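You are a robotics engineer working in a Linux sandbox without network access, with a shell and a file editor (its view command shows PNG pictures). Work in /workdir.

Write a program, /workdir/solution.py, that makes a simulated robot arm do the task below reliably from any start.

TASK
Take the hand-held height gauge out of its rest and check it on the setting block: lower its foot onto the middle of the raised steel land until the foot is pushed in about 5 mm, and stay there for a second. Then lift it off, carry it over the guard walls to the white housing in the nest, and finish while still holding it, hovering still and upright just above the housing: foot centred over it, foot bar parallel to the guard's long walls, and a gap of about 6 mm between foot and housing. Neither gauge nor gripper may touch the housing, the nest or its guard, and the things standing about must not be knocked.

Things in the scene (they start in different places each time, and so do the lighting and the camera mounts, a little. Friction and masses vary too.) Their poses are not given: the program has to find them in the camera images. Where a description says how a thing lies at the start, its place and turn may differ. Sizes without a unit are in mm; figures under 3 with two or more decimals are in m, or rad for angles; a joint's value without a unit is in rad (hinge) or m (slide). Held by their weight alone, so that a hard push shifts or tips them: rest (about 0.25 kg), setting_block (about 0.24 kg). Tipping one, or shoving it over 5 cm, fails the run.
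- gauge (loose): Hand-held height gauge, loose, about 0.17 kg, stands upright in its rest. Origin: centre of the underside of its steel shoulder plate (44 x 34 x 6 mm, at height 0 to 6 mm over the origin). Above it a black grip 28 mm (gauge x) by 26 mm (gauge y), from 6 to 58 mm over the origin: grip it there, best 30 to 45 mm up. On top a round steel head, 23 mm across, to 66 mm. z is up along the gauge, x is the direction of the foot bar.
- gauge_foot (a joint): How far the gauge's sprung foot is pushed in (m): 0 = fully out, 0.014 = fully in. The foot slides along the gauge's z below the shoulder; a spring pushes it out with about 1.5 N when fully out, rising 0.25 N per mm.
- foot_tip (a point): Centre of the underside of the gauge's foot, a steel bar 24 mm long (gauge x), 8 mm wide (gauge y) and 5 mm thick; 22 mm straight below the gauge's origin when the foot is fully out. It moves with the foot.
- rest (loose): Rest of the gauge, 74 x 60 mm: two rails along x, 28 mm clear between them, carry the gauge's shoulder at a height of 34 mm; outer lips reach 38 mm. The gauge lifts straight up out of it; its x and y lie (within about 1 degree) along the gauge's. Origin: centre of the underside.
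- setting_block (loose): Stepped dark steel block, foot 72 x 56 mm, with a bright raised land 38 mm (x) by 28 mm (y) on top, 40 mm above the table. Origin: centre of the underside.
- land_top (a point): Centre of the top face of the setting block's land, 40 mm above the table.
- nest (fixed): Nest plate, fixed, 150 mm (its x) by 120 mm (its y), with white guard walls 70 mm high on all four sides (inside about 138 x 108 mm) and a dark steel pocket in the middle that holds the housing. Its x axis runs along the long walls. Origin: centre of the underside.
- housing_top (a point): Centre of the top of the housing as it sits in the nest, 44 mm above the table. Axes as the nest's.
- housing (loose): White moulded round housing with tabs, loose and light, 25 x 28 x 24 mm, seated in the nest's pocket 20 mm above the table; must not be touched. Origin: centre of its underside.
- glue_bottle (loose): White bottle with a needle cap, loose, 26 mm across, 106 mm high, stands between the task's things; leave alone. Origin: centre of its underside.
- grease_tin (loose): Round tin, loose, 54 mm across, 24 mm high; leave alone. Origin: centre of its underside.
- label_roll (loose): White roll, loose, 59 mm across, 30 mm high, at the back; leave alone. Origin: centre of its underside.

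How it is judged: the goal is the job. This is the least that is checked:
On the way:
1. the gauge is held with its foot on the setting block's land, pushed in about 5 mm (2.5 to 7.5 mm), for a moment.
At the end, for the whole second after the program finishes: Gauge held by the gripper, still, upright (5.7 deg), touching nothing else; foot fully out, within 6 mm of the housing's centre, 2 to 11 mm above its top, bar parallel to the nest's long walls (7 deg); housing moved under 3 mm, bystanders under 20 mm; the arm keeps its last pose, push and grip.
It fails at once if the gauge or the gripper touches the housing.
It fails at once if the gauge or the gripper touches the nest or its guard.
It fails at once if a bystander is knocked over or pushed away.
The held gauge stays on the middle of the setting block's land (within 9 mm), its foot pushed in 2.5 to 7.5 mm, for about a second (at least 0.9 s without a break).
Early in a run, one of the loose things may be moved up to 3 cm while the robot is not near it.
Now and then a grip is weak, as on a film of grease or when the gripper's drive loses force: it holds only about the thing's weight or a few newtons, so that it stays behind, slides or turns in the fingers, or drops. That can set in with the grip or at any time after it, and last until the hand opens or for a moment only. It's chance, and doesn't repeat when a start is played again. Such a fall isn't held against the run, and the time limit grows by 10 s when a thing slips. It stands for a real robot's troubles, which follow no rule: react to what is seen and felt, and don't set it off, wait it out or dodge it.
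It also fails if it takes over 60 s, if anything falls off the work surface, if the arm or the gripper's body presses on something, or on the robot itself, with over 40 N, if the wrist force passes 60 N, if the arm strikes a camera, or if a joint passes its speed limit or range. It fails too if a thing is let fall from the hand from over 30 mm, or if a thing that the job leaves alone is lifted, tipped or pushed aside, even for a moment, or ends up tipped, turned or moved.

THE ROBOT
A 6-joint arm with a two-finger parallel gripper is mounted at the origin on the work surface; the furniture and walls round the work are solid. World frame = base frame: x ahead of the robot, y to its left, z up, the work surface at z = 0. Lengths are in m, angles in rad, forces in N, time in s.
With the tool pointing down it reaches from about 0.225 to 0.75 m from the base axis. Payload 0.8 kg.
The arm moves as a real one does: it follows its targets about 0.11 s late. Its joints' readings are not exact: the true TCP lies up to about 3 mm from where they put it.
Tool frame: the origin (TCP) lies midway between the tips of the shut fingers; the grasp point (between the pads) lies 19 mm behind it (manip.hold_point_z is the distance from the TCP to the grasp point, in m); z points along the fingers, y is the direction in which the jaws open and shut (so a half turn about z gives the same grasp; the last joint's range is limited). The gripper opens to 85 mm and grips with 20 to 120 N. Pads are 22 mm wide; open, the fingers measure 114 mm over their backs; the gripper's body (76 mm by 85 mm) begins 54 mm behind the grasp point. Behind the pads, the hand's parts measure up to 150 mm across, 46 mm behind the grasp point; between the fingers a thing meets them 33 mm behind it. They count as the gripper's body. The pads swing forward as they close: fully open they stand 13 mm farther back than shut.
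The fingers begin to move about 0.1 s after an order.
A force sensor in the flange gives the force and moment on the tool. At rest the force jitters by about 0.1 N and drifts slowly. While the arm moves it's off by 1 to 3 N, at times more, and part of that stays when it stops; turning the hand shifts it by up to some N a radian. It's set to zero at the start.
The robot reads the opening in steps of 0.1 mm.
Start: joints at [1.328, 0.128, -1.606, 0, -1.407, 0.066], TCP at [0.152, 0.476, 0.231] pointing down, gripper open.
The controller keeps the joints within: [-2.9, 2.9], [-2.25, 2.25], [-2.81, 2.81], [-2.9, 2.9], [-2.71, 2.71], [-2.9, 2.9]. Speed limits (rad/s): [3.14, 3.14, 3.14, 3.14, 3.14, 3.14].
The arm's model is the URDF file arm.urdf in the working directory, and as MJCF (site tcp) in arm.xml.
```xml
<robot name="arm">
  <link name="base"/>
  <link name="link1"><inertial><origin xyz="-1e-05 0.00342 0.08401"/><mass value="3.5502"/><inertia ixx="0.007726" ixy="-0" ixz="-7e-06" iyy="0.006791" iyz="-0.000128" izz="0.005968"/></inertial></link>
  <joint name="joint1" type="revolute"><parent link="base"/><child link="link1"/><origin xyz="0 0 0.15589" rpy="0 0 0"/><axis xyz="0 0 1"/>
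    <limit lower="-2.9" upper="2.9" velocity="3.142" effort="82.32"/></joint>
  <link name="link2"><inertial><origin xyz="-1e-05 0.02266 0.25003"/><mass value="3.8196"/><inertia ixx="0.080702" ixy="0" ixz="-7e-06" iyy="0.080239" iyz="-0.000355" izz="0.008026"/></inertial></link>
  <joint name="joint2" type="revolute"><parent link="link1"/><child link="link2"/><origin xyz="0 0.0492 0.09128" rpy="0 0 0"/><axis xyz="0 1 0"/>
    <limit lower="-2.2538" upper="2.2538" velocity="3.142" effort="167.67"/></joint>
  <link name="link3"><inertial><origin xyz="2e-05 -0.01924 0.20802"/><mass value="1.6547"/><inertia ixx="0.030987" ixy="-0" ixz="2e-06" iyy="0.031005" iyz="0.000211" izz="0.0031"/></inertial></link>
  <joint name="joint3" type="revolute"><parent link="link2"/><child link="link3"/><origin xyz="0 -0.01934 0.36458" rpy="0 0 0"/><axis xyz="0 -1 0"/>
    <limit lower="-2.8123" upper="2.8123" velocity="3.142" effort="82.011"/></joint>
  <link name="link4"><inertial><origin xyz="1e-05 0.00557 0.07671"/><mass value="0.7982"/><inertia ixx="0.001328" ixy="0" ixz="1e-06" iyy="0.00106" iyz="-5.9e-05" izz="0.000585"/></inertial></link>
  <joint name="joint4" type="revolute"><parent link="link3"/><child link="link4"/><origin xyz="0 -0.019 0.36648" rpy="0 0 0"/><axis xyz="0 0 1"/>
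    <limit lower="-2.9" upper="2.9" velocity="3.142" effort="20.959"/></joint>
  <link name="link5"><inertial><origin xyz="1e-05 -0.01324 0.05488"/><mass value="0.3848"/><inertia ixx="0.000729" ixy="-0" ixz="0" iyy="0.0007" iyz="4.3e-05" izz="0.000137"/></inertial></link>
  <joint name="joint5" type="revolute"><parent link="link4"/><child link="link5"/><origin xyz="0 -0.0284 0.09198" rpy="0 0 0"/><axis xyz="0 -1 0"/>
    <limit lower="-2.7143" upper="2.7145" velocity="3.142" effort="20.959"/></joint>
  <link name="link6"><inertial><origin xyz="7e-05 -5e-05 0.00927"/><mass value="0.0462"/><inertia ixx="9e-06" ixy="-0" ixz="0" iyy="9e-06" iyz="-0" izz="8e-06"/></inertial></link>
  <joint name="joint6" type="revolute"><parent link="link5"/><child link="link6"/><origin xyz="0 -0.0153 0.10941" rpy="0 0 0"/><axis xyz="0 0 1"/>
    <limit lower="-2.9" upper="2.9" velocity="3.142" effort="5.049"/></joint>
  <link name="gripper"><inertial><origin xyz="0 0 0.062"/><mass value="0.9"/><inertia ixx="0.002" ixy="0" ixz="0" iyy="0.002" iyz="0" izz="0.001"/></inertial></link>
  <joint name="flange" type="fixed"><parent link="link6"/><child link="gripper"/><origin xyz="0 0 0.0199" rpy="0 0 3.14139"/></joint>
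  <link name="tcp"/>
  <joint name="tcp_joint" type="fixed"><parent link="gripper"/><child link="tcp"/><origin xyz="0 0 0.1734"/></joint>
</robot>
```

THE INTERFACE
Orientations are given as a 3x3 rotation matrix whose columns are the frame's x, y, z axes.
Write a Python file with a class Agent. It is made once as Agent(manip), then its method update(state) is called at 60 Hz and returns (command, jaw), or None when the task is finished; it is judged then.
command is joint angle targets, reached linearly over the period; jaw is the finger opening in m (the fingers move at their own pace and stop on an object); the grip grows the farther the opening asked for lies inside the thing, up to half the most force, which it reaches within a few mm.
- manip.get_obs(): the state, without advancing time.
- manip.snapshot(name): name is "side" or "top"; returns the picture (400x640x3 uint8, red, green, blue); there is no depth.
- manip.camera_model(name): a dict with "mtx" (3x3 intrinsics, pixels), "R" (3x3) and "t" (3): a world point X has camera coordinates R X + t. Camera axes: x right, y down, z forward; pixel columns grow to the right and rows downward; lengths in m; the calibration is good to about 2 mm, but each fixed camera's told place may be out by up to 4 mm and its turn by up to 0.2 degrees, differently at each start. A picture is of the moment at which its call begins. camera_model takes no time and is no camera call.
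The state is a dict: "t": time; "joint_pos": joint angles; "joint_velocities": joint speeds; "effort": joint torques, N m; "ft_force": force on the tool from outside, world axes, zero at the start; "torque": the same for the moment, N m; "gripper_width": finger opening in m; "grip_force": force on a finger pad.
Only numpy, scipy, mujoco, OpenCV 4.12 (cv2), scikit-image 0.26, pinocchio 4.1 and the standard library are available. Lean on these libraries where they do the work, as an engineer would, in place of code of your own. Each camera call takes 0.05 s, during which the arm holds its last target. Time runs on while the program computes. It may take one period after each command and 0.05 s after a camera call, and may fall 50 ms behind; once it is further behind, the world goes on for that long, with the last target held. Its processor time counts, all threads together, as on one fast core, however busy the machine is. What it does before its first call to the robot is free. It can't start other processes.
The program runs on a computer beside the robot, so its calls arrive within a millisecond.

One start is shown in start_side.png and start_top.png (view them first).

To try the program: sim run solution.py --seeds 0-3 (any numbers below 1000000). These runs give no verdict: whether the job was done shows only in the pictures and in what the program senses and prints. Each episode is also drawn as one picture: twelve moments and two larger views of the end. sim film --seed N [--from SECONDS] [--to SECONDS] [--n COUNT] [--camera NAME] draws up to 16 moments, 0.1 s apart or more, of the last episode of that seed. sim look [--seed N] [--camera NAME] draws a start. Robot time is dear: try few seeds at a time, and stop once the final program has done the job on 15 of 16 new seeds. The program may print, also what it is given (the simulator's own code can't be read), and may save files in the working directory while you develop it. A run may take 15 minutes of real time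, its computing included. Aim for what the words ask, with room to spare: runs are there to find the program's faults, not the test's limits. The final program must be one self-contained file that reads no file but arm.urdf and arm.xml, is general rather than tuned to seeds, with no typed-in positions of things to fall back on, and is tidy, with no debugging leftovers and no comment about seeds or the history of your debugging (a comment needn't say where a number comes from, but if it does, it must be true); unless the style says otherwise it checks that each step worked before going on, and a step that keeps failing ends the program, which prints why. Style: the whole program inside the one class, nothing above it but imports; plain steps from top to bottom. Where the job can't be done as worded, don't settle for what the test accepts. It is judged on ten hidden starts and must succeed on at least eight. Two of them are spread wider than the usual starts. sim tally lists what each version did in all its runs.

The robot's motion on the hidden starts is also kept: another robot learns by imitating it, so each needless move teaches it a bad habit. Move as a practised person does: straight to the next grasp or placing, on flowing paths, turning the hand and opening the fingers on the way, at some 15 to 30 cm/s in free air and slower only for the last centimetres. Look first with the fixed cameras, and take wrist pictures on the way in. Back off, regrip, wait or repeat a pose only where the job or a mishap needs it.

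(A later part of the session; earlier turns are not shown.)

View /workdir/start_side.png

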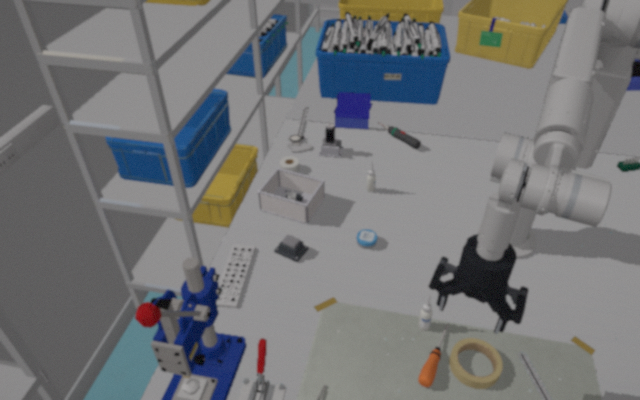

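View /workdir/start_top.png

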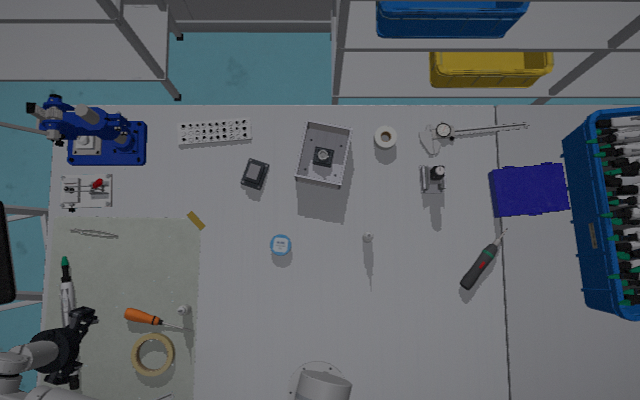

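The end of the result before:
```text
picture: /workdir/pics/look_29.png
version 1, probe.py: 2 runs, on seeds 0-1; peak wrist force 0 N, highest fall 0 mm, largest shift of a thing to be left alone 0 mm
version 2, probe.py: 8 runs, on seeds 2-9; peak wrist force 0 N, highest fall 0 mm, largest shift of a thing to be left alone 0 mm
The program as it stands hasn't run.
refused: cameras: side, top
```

```bash
cd /workdir; cat > ld.py <<'E'
import pickle,glob,numpy as np,cv2
def load():
    out=[]
    for f in sorted(glob.glob('data/probe_*'))+sorted(glob.glob('data/still_*')):
        out.append(pickle.load(open(f,'rb')))
    return out
def proj(c,X):
    p=(np.asarray(X)@c['R'].T+c['t'])@c['mtx'].T; return p[...,:2]/p[...,2:]
def back(c,uv,z):
    C=-c['R'].T@c['t']; d=c['R'].T@np.linalg.solve(c['mtx'],[*uv,1]); return C+d*(z-C[2])/d[2]
E
python3 -c "
from ld import *
D=load()
N={0:(537,240),1:(1102,202),2:(1285,222),3:(468,590),4:(766,596),5:(1453,548),6:(313,836),7:(1000,912),8:(1504,880),9:(470,1322)}
B={0:(282,178),1:(720,148),2:(1470,76),3:(120,534),4:(838,440),5:(1620,568),6:(540,910),7:(816,855),8:(1280,882),9:(368,1163)}
G={0:(50,155),1:(970,140),2:(1635,200),3:(360,470),4:(1130,565),5:(1355,620),6:(212,852),7:(745,965),8:(1600,902),9:(160,1342)}
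for cam in ('top','side'):
  rows=[]
  for P,r in ((N,44),(B,22),(G,22)):
    ims=[]
    for s in (0,2,4,5,7,9):
        u,v=P[s]; u=(u%595/1.7+150); v=(v%357/1.7+85); X=back(D[s]['top_cam'],(u,v),0.04); 
        if cam=='top': print(s,X.round(3))
        u,v=proj(D[s][cam+'_cam'],X).astype(int)
        im=np.mean(D[s][cam],0)[v-r:v+r,u-r:u+r]
        ims.append(cv2.convertScaleAbs(cv2.resize(im,(308,308),interpolation=cv2.INTER_CUBIC),alpha=1.4))
    rows.append(np.hstack(ims))
  cv2.imwrite(f'z_{cam}.png',np.vstack(rows))
print(np.std(np.array(D[3]['top'],float),0)[150:200,300:340].mean(), np.std(np.array(D[3]['side'],float),0)[150:200,400:440].mean())
"
```

View /workdir/z_top.png

View /workdir/z_side.png

```text
0 [ 0.392 -0.357  0.04 ]
2 [0.447 0.297 0.04 ]
4 [0.442 0.171 0.04 ]
5 [0.493 0.044 0.04 ]
7 [ 0.466 -0.183  0.04 ]
9 [ 0.405 -0.243  0.04 ]
0 [0.489 0.011 0.04 ]
2 [0.662 0.017 0.04 ]
4 [0.672 0.061 0.04 ]
5 [ 0.459 -0.204  0.04 ]
7 [0.554 0.084 0.04 ]
9 [ 0.645 -0.094  0.04 ]
0 [0.529 0.349 0.04 ]
2 [ 0.465 -0.223  0.04 ]
4 [ 0.471 -0.36   0.04 ]
5 [0.388 0.19  0.04 ]
7 [0.394 0.186 0.04 ]
9 [0.371 0.212 0.04 ]
0.8569265161269068 0.57125
```

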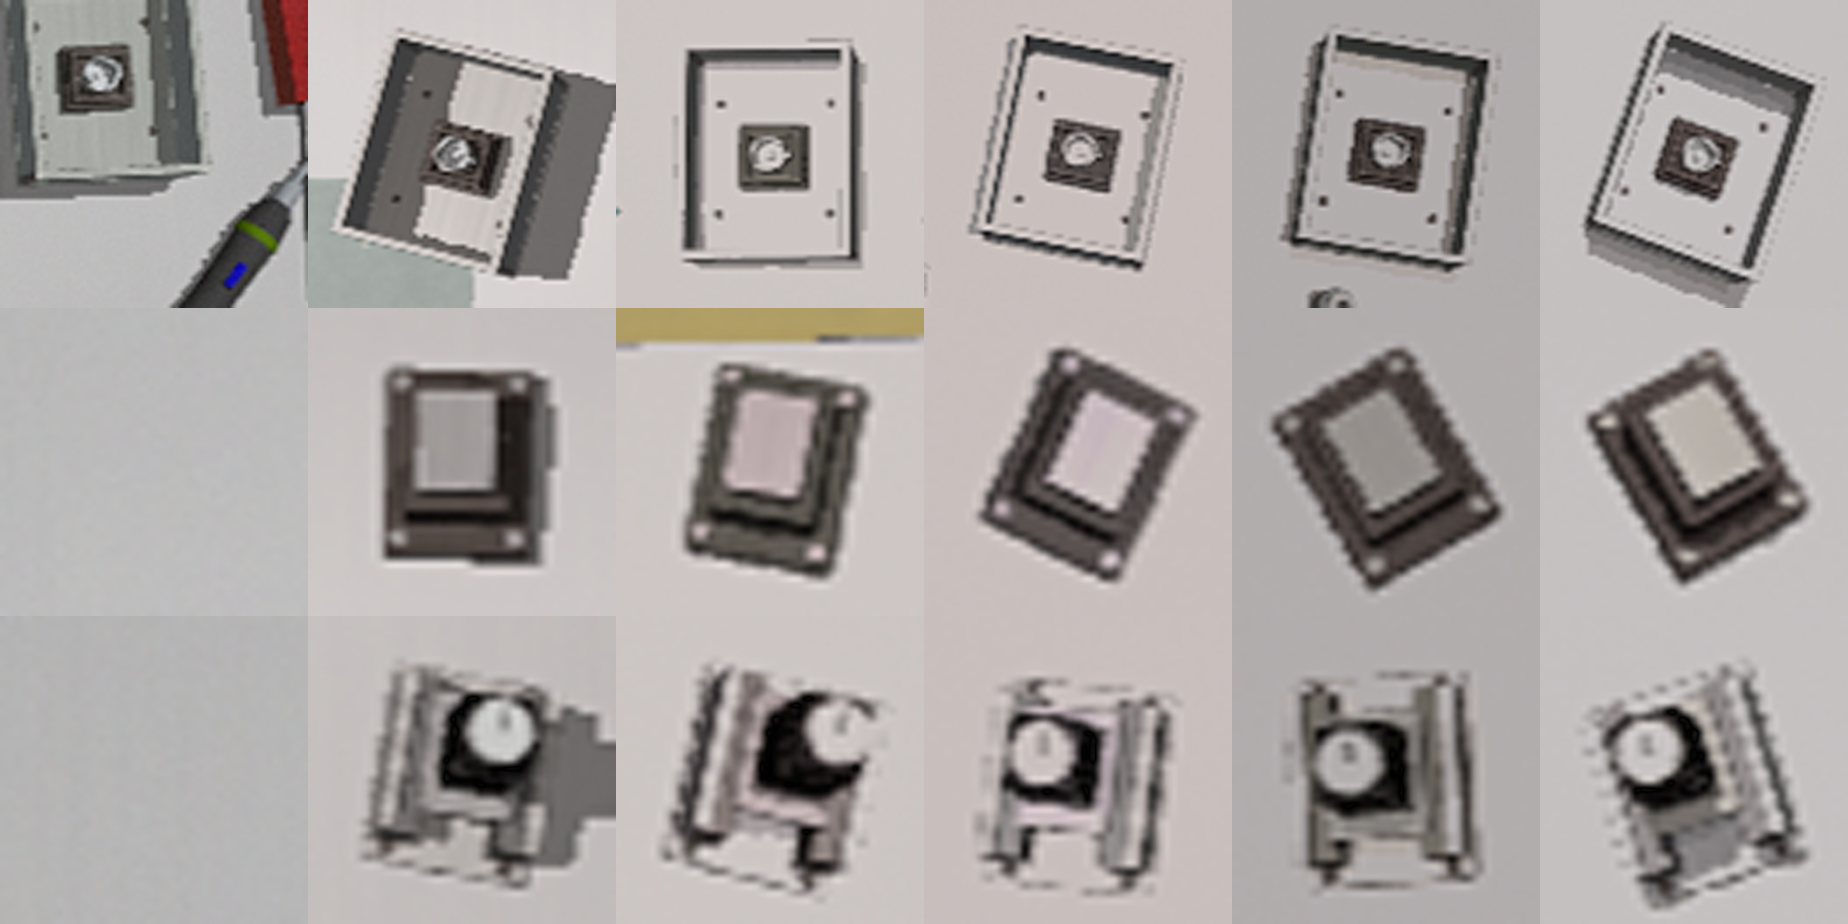

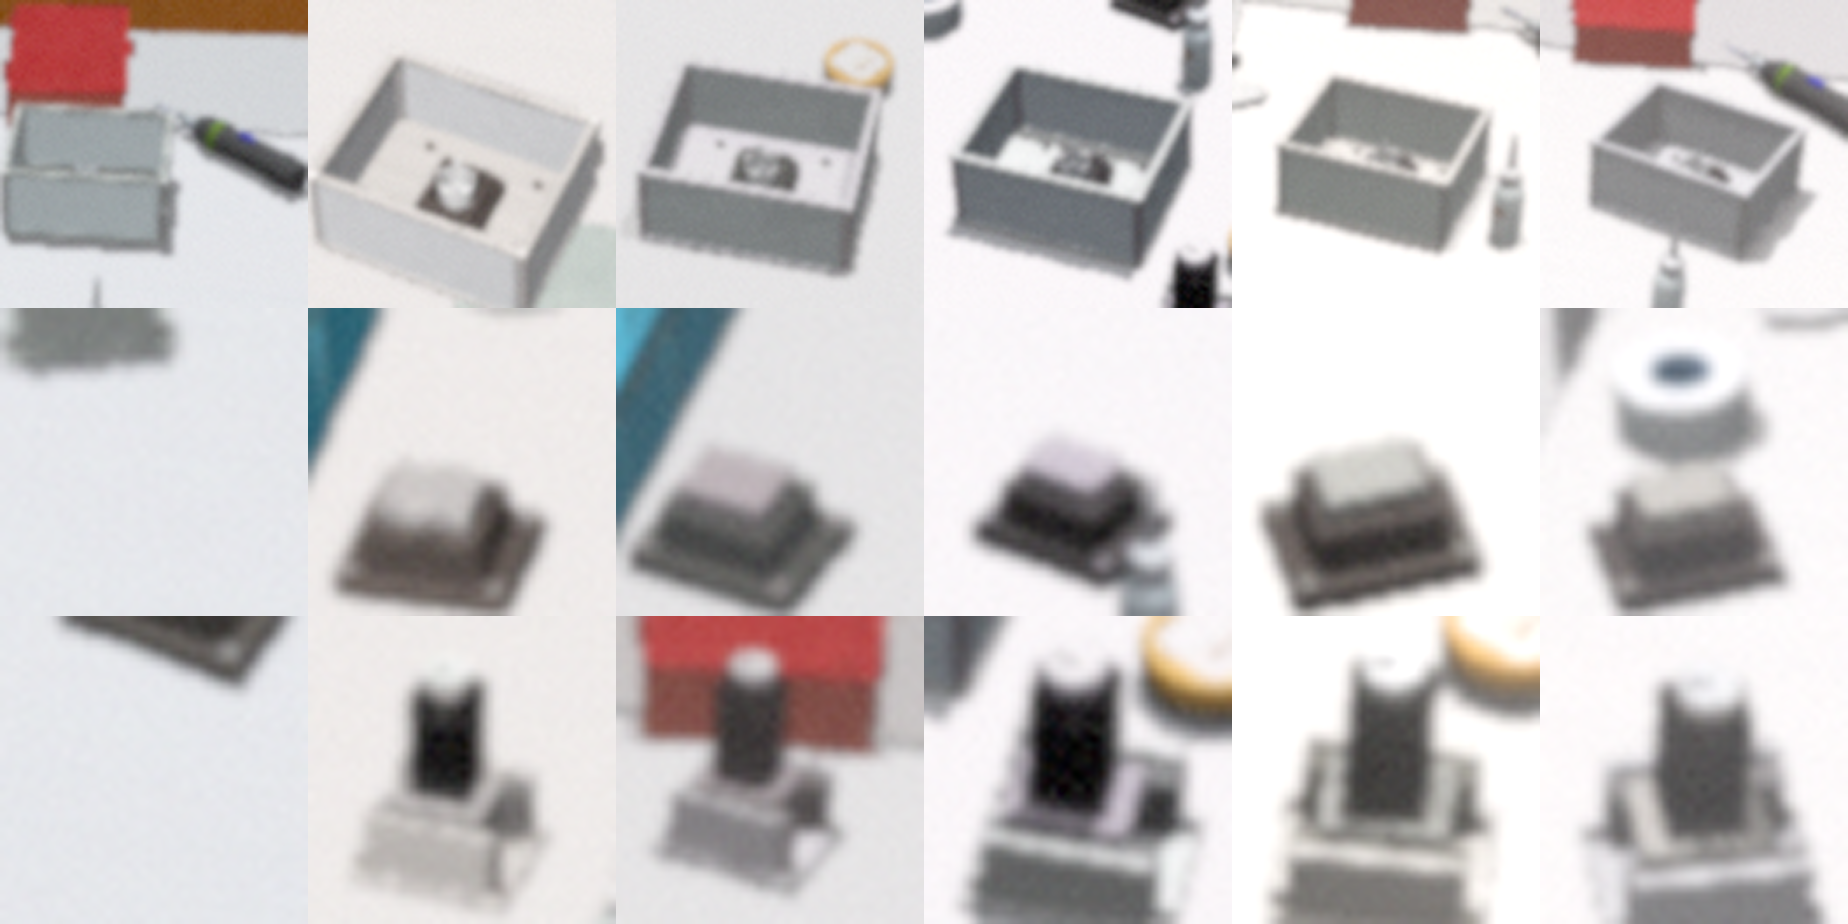

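```bash
cd /workdir; cat > fitdev.py <<'E'
import numpy as np,cv2,time
from scipy.optimize import least_squares
from scipy.spatial.transform import Rotation as Rot
from ld import *
cv2.setNumThreads(1)
def box(lx,ly,z0,z1,x=0,y=0,layer=0,shade=1):
    return dict(o=(np.array([[1,1],[-1,1],[-1,-1],[1,-1]])*[lx/2,ly/2]+[x,y])/1000,z=(z0/1000,z1/1000),layer=layer,shade=shade)
def disc(d,z0,z1,x=0,y=0,layer=0,shade=1):
    a=np.arange(12)*np.pi/6
    return dict(o=(np.c_[np.cos(a),np.sin(a)]*d/2*1.02+[x,y])/1000,z=(z0/1000,z1/1000),layer=layer,shade=shade)
def faces(parts):
    out=[];n=1
    for p in parts:
        k=len(p['o']); lo=np.c_[p['o'],np.full(k,p['z'][0])]; hi=np.c_[p['o'],np.full(k,p['z'][1])]
        F=[(hi,np.array([0,0,1.]),n)]
        for i in range(k):
            j=(i+1)%k; e=lo[j]-lo[i]; F.append((np.array([lo[i],lo[j],hi[j],hi[i]]),np.array([e[1],-e[0],0]),n+1+(i%2 if k==4 else 0)))
        n+=3; out.append((p['layer'],lo.mean(0),F))
    return out,n
S=4
def render(M,pose,cam,win):
    F,n=M; x0,y0,w,h=win
    R=Rot.from_euler('z',pose[2]).as_matrix(); T=np.array([pose[0],pose[1],0])
    Rc=cam['R']@R; tc=cam['R']@T+cam['t']; eye=-Rc.T@tc
    P=cam['mtx']@Rc; q=cam['mtx']@tc
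    lab=np.zeros((h*S,w*S),np.uint8)
    for layer,c,fs in sorted(F,key=lambda f:(f[0],-round(np.hypot(*(f[1]-eye)[:2]),3))):
        for V,nrm,l in fs:
            if nrm@(eye-V[0])>0:
                p=V@P.T+q; uv=(p[:,:2]/p[:,2:]-[x0,y0]+0.5)*S-0.5
                cv2.fillConvexPoly(lab,np.round(uv*16).astype(np.int32),l,cv2.LINE_8,4)
    return lab
def band(a,s,hp=2.5):
    a=cv2.GaussianBlur(a,(0,0),s) if s else a
    return a-0.9*cv2.GaussianBlur(a,(0,0),hp)
def window(M,pose,cam,pad=4):
    V=np.vstack([f[0] for p in M[0] for f in p[2]])@Rot.from_euler('z',pose[2]).as_matrix().T+[pose[0],pose[1],0]
    uv=proj(cam,V); lo=np.floor(uv.min(0)).astype(int)-pad; hi=np.ceil(uv.max(0)).astype(int)+pad
    return (*lo,*(hi-lo))
def resid(M,pose,cam,win,img,blur,ret=False):
    x0,y0,w,h=win; lab=render(M,pose,cam,win); n=M[1]
    pix=((np.arange(h*S)//S)[:,None]*w+np.arange(w*S)//S)
    cov=np.bincount((pix*n+lab).ravel(),minlength=h*w*n).reshape(h,w,n).astype(np.float32)/S/S
    A=band(cov,blur).reshape(-1,n).astype(float); b=band(img[y0:y0+h,x0:x0+w].copy(),0).ravel()
    m=b.mean()/0.1
    c=np.linalg.solve(A.T@A+1e-3*np.eye(n),A.T@b+1e-3*m)
    if ret: return cv2.GaussianBlur(cov,(0,0),blur)@c,c
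    return b-A@c
def fit(M,pose,cam,img,blur):
    pose=np.array(pose,float); win=window(M,pose,cam); st=np.array([.0006,.0006,.02])
    for it in range(8):
        r=resid(M,pose,cam,win,img,blur)
        J=np.array([(resid(M,pose+d,cam,win,img,blur)-resid(M,pose-d,cam,win,img,blur))/2 for d in np.diag(st)]).T
        w=1/(1+(r/8)**2)
        d=-np.linalg.solve(J.T@(J*w[:,None]),J.T@(w*r)); pose+=np.clip(d*1.3,-4,4)*st
        if abs(d).max()<.05: break
    return pose,win
def nest(d): return faces([box(150,120,0,d['plate']),box(d['px'],d['py'],d['plate'],d['pz'],layer=1),disc(d['hd'],d['pz'],44,layer=1),disc(d['hi'],44,44,layer=1)]+
   [box(d['wx']+2*d['t'],d['t'],d['plate'],70,0,s*(d['wy']+d['t'])/2,1) for s in(1,-1)]+[box(d['t'],d['wy'],d['plate'],70,s*(d['wx']+d['t'])/2,0,1) for s in(1,-1)])
def block(d): return faces([box(72,56,0,d['f'])]+[disc(d['sd'],d['f'],d['f']+.5,a*d['sx'],b*d['sy'],1) for a in(1,-1) for b in (1,-1)]+[box(d['mx'],d['my'],d['f'],d['mz'],layer=2),box(38,28,d['mz'],40,layer=3)])
def gauge(d): return faces([box(74,60,0,d['f'])]+[box(d['rl'],d['ri']-14,d['f'],34,0,s*(14+d['ri'])/2,1) for s in(1,-1)]+[box(d['ll'],d['ro']-d['ri'],d['f'],38,0,s*(d['ro']+d['ri'])/2,1) for s in(1,-1)]+
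   [box(44,34,34,40,layer=2),box(d['gx'],d['gy'],40,92,layer=3),disc(d['hd'],92,100,layer=4)])
DIM=dict(nest=dict(plate=6,px=48,py=48,pz=22,hd=25,hi=16,wx=138,wy=108,t=4),block=dict(f=8,sd=6,sx=29,sy=21,mx=50,my=38,mz=34),gauge=dict(f=4,rl=66,ll=66,ri=19,ro=25,gx=28,gy=26,hd=23))
MK=dict(nest=nest,block=block,gauge=gauge)
E
cat > dims.py <<'E'
from fitdev import *
import sys,pickle
D=load(); D[0],D[1]=D[1],D[0]
P=dict(nest={0:(537,240),1:(1102,202),2:(1285,222),3:(468,590),4:(766,596),5:(1453,548),6:(313,836),7:(1000,912),8:(1504,880),9:(470,1322)},
block={0:(282,178),1:(720,148),2:(1470,76),3:(120,534),4:(838,440),5:(1620,568),6:(540,910),7:(816,855),8:(1280,882),9:(368,1163)},
gauge={0:(50,155),1:(970,140),2:(1635,200),3:(360,470),4:(1130,565),5:(1355,620),6:(212,852),7:(745,965),8:(1600,902),9:(160,1342)})
name=sys.argv[1]; dim=DIM[name]; M=MK[name](dim); BL=dict(top=.55,side=.9)
obs=[]
for s,d in enumerate(D):
    u,v=P[name][s]; X=back(d['top_cam'],(u%595/1.7+150,v%357/1.7+85),0.03)
    img=np.mean(d['top'],(0,3)).astype(np.float32); cam=d['top_cam']; win=window(M,(X[0],X[1],.7),cam)
    c=[(np.sum(resid(M,(X[0]+a,X[1]+b,y),cam,win,img,.9)**2),(X[0]+a,X[1]+b,y)) for a in(-.004,0,.004) for b in (-.004,0,.004) for y in np.radians(np.arange(-50,51,7))]
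    p,win=fit(M,min(c)[1],cam,img,BL['top']); obs.append([s,'top',img,cam,p,win])
    img=np.mean(d['side'],(0,3)).astype(np.float32); cam=d['side_cam']; win=window(M,p,cam,7)
    c=[(np.sum(resid(M,p+(a,b,0),cam,win,img,1.)**2),tuple(p+(a,b,0))) for a in np.arange(-2,3)*.004 for b in np.arange(-3,4)*.005]
    p,win=fit(M,min(c)[1],cam,img,BL['side']); obs.append([s,'side',img,cam,p,win])
def cost(dim,BL=BL):
    M=MK[name](dim); return sum(np.log1p((resid(M,p,cam,win,img,BL[c])/8)**2).sum() for s,c,img,cam,p,win in obs)
for rnd,step in enumerate((2,1,1,.5)):
    best=cost(dim)
    for k in dim:
        for sg in (1,-1):
            while True:
                t=dict(dim); t[k]+=sg*step; c=cost(t)
                if c<best and t[k]>0: best=c; dim=t
                else: break
    M=MK[name](dim)
    for o in obs: o[4],o[5]=fit(M,o[4],o[3],o[2],BL[o[1]])
    print(name,best,dim)
for a,b in zip(obs[::2],obs[1::2]):
    print(name,a[0],(a[4]*[1e3,1e3,57.3]).round(1),((b[4]-a[4])*[1e3,1e3,57.3]).round(1),'blur',[min((np.sum(resid(M,o[4],o[3],o[5],o[2],bl)**2),bl) for bl in np.arange(3,15)/10)[1] for o in (a,b)])
rows=[[],[],[],[]]
for s,c,img,cam,p,win in obs[:16]:
    x0,y0,w,h=win; k=2*(c=='side')
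    rows[k].append(cv2.resize(img[y0:y0+h,x0:x0+w],(230,230),interpolation=cv2.INTER_CUBIC)); rows[k+1].append(cv2.resize(resid(M,p,cam,win,img,BL[c],1)[0],(230,230),interpolation=cv2.INTER_CUBIC))
cv2.imwrite(f'fit_{name}.png',np.clip(np.vstack([np.hstack(r) for r in rows])*1.3,0,255).astype(np.uint8))
E
export OMP_NUM_THREADS=1 OPENBLAS_NUM_THREADS=1; time (for n in nest block gauge; do python3 dims.py $n > $n.log 2>&1 & done; wait); cat nest.log block.log gauge.log
```

```text
nest 42779.767369758505 {'plate': 12, 'px': 46, 'py': 50, 'pz': 22, 'hd': 25, 'hi': 16, 'wx': 140, 'wy': 108, 't': 4}
nest 41390.19443006945 {'plate': 12, 'px': 46, 'py': 50, 'pz': 22, 'hd': 25, 'hi': 16, 'wx': 140, 'wy': 109, 't': 4}
nest 40627.63298390436 {'plate': 12, 'px': 46, 'py': 50, 'pz': 21, 'hd': 26, 'hi': 18, 'wx': 140, 'wy': 109, 't': 4}
nest 40591.312999064656 {'plate': 12, 'px': 46, 'py': 50, 'pz': 21.5, 'hd': 25.5, 'hi': 17.5, 'wx': 139.5, 'wy': 109.5, 't': 4}
nest 0 [ 430.9 -338.2  -23. ] [-5.5 14.  -0.5] blur [np.float64(0.5), np.float64(1.1)]
nest 1 [ 450.1 -320.7    1.9] [-0.9  1.8 -1.3] blur [np.float64(0.5), np.float64(1.4)]
nest 2 [449.2 306.6 -15.9] [-0.2  7.5 -0.2] blur [np.float64(0.5), np.float64(1.2)]
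nest 3 [ 418.3 -255.8    0.8] [-0.6 -4.1 -0.5] blur [np.float64(0.4), np.float64(1.1)]
nest 4 [444.3 172.8  -1. ] [ 3.7  5.9 -0.3] blur [np.float64(0.6), np.float64(1.2)]
nest 5 [497.8  44.7 -12.3] [0.9 3.1 0.2] blur [np.float64(0.4), np.float64(1.2)]
nest 6 [588.  -32.3  16.1] [-2.1  5.9  0.2] blur [np.float64(0.5), np.float64(1.1)]
nest 7 [ 470.7 -184.9  -10.1] [-1.2  1.5  0.1] blur [np.float64(0.6), np.float64(1.1)]
nest 8 [536.4 -40.  -11.2] [ 0.5 -5.4 -0.2] blur [np.float64(0.4), np.float64(1.1)]
nest 9 [ 407.2 -245.8  -20. ] [-2.9 13.6  0.6] blur [np.float64(0.5), np.float64(1.2)]
block 8626.617928249641 {'f': 8, 'sd': 8, 'sx': 29, 'sy': 21, 'mx': 48, 'my': 38, 'mz': 32}
block 8297.828201897326 {'f': 7, 'sd': 7, 'sx': 30, 'sy': 22, 'mx': 48, 'my': 38, 'mz': 31}
block 8127.083157086196 {'f': 7, 'sd': 7, 'sx': 30, 'sy': 22, 'mx': 48, 'my': 38, 'mz': 29}
block 8068.718797739309 {'f': 7, 'sd': 7, 'sx': 30, 'sy': 21.5, 'mx': 48, 'my': 37.5, 'mz': 28.0}
block 0 [526.   33.7  -5.7] [-7.1 13.8  1.8] blur [np.float64(0.5), np.float64(1.0)]
block 1 [544.4 248.1 -16.7] [ 2.6 -4.8  0.1] blur [np.float64(0.4), np.float64(1.0)]
block 2 [674.   20.9  -2.7] [-0.8 13.8  0.7] blur [np.float64(0.5), np.float64(1.0)]
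block 3 [511.5 267.3   0.9] [ 0.7 -0.6 -0.3] blur [np.float64(0.5), np.float64(1.0)]
block 4 [682.1  63.9 -12.4] [3.4 7.1 1.6] blur [np.float64(0.5), np.float64(0.8)]
block 5 [ 464.4 -208.4  -26.7] [1.1 0.2 1.4] blur [np.float64(0.5), np.float64(1.1)]
block 6 [ 486.4 -380.4  -14.4] [-2.6  8.8  0.2] blur [np.float64(0.5), np.float64(1.1)]
block 7 [561.6  86.7  29.7] [ 0.8 -1.2  0.1] blur [np.float64(0.4), np.float64(1.0)]
block 8 [545.3 300.1  15.7] [ 0.6 -7.6 -0.6] blur [np.float64(0.5), np.float64(1.1)]
block 9 [655.1 -94.8  30.3] [-3.3 10.4  0.3] blur [np.float64(0.5), np.float64(1.1)]
gauge 18630.33804589019 {'f': 2, 'rl': 58, 'll': 62, 'ri': 23, 'ro': 29, 'gx': 26, 'gy': 24, 'hd': 21}
gauge 16489.694871061496 {'f': 5, 'rl': 61, 'll': 61, 'ri': 24, 'ro': 29, 'gx': 26, 'gy': 23, 'hd': 22}
gauge 16275.262586803276 {'f': 6, 'rl': 62, 'll': 60, 'ri': 24, 'ro': 29, 'gx': 26, 'gy': 22, 'hd': 22}
gauge 16272.351512241496 {'f': 6, 'rl': 61.5, 'll': 60.5, 'ri': 24, 'ro': 29, 'gx': 26, 'gy': 22.5, 'hd': 22}
gauge 0 [556.7 381.5 -25.9] [-6.1  6.1  1.6] blur [np.float64(0.7), np.float64(1.3)]
gauge 1 [ 546.7 -124.    16.2] [ 2.9 -3.6 -0.7] blur [np.float64(0.8), np.float64(1.2)]
gauge 2 [ 472.  -224.2  -12.1] [2.3 8.9 3.8] blur [np.float64(0.5), np.float64(1.2)]
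gauge 3 [599.2 -93.7  12.9] [ 1.1 -3.8  1.1] blur [np.float64(0.6), np.float64(1.1)]
gauge 4 [ 476.5 -365.   -16.2] [7.  3.8 1.2] blur [np.float64(0.6), np.float64(1.2)]
gauge 5 [391.6 194.9  -7.5] [-0.2  2.   0.9] blur [np.float64(0.5), np.float64(1.4)]
gauge 6 [564.4 121.4  -2.8] [-0.1  4.3  2.2] blur [np.float64(0.7), np.float64(1.2)]
gauge 7 [395.8 192.2   3.6] [-1.4  2.1  0.3] blur [np.float64(0.5), np.float64(1.0)]
gauge 8 [ 498.3 -183.1    3.8] [  1.2 -11.7   0. ] blur [np.float64(0.5), np.float64(1.1)]
gauge 9 [374.6 219.2  19.1] [-4.9  7.5  0.7] blur [np.float64(0.5), np.float64(1.2)]

real	0m26.632s
user	0m53.862s
sys	0m1.394s
```

View /workdir/fit_gauge.png

View /workdir/fit_nest.png

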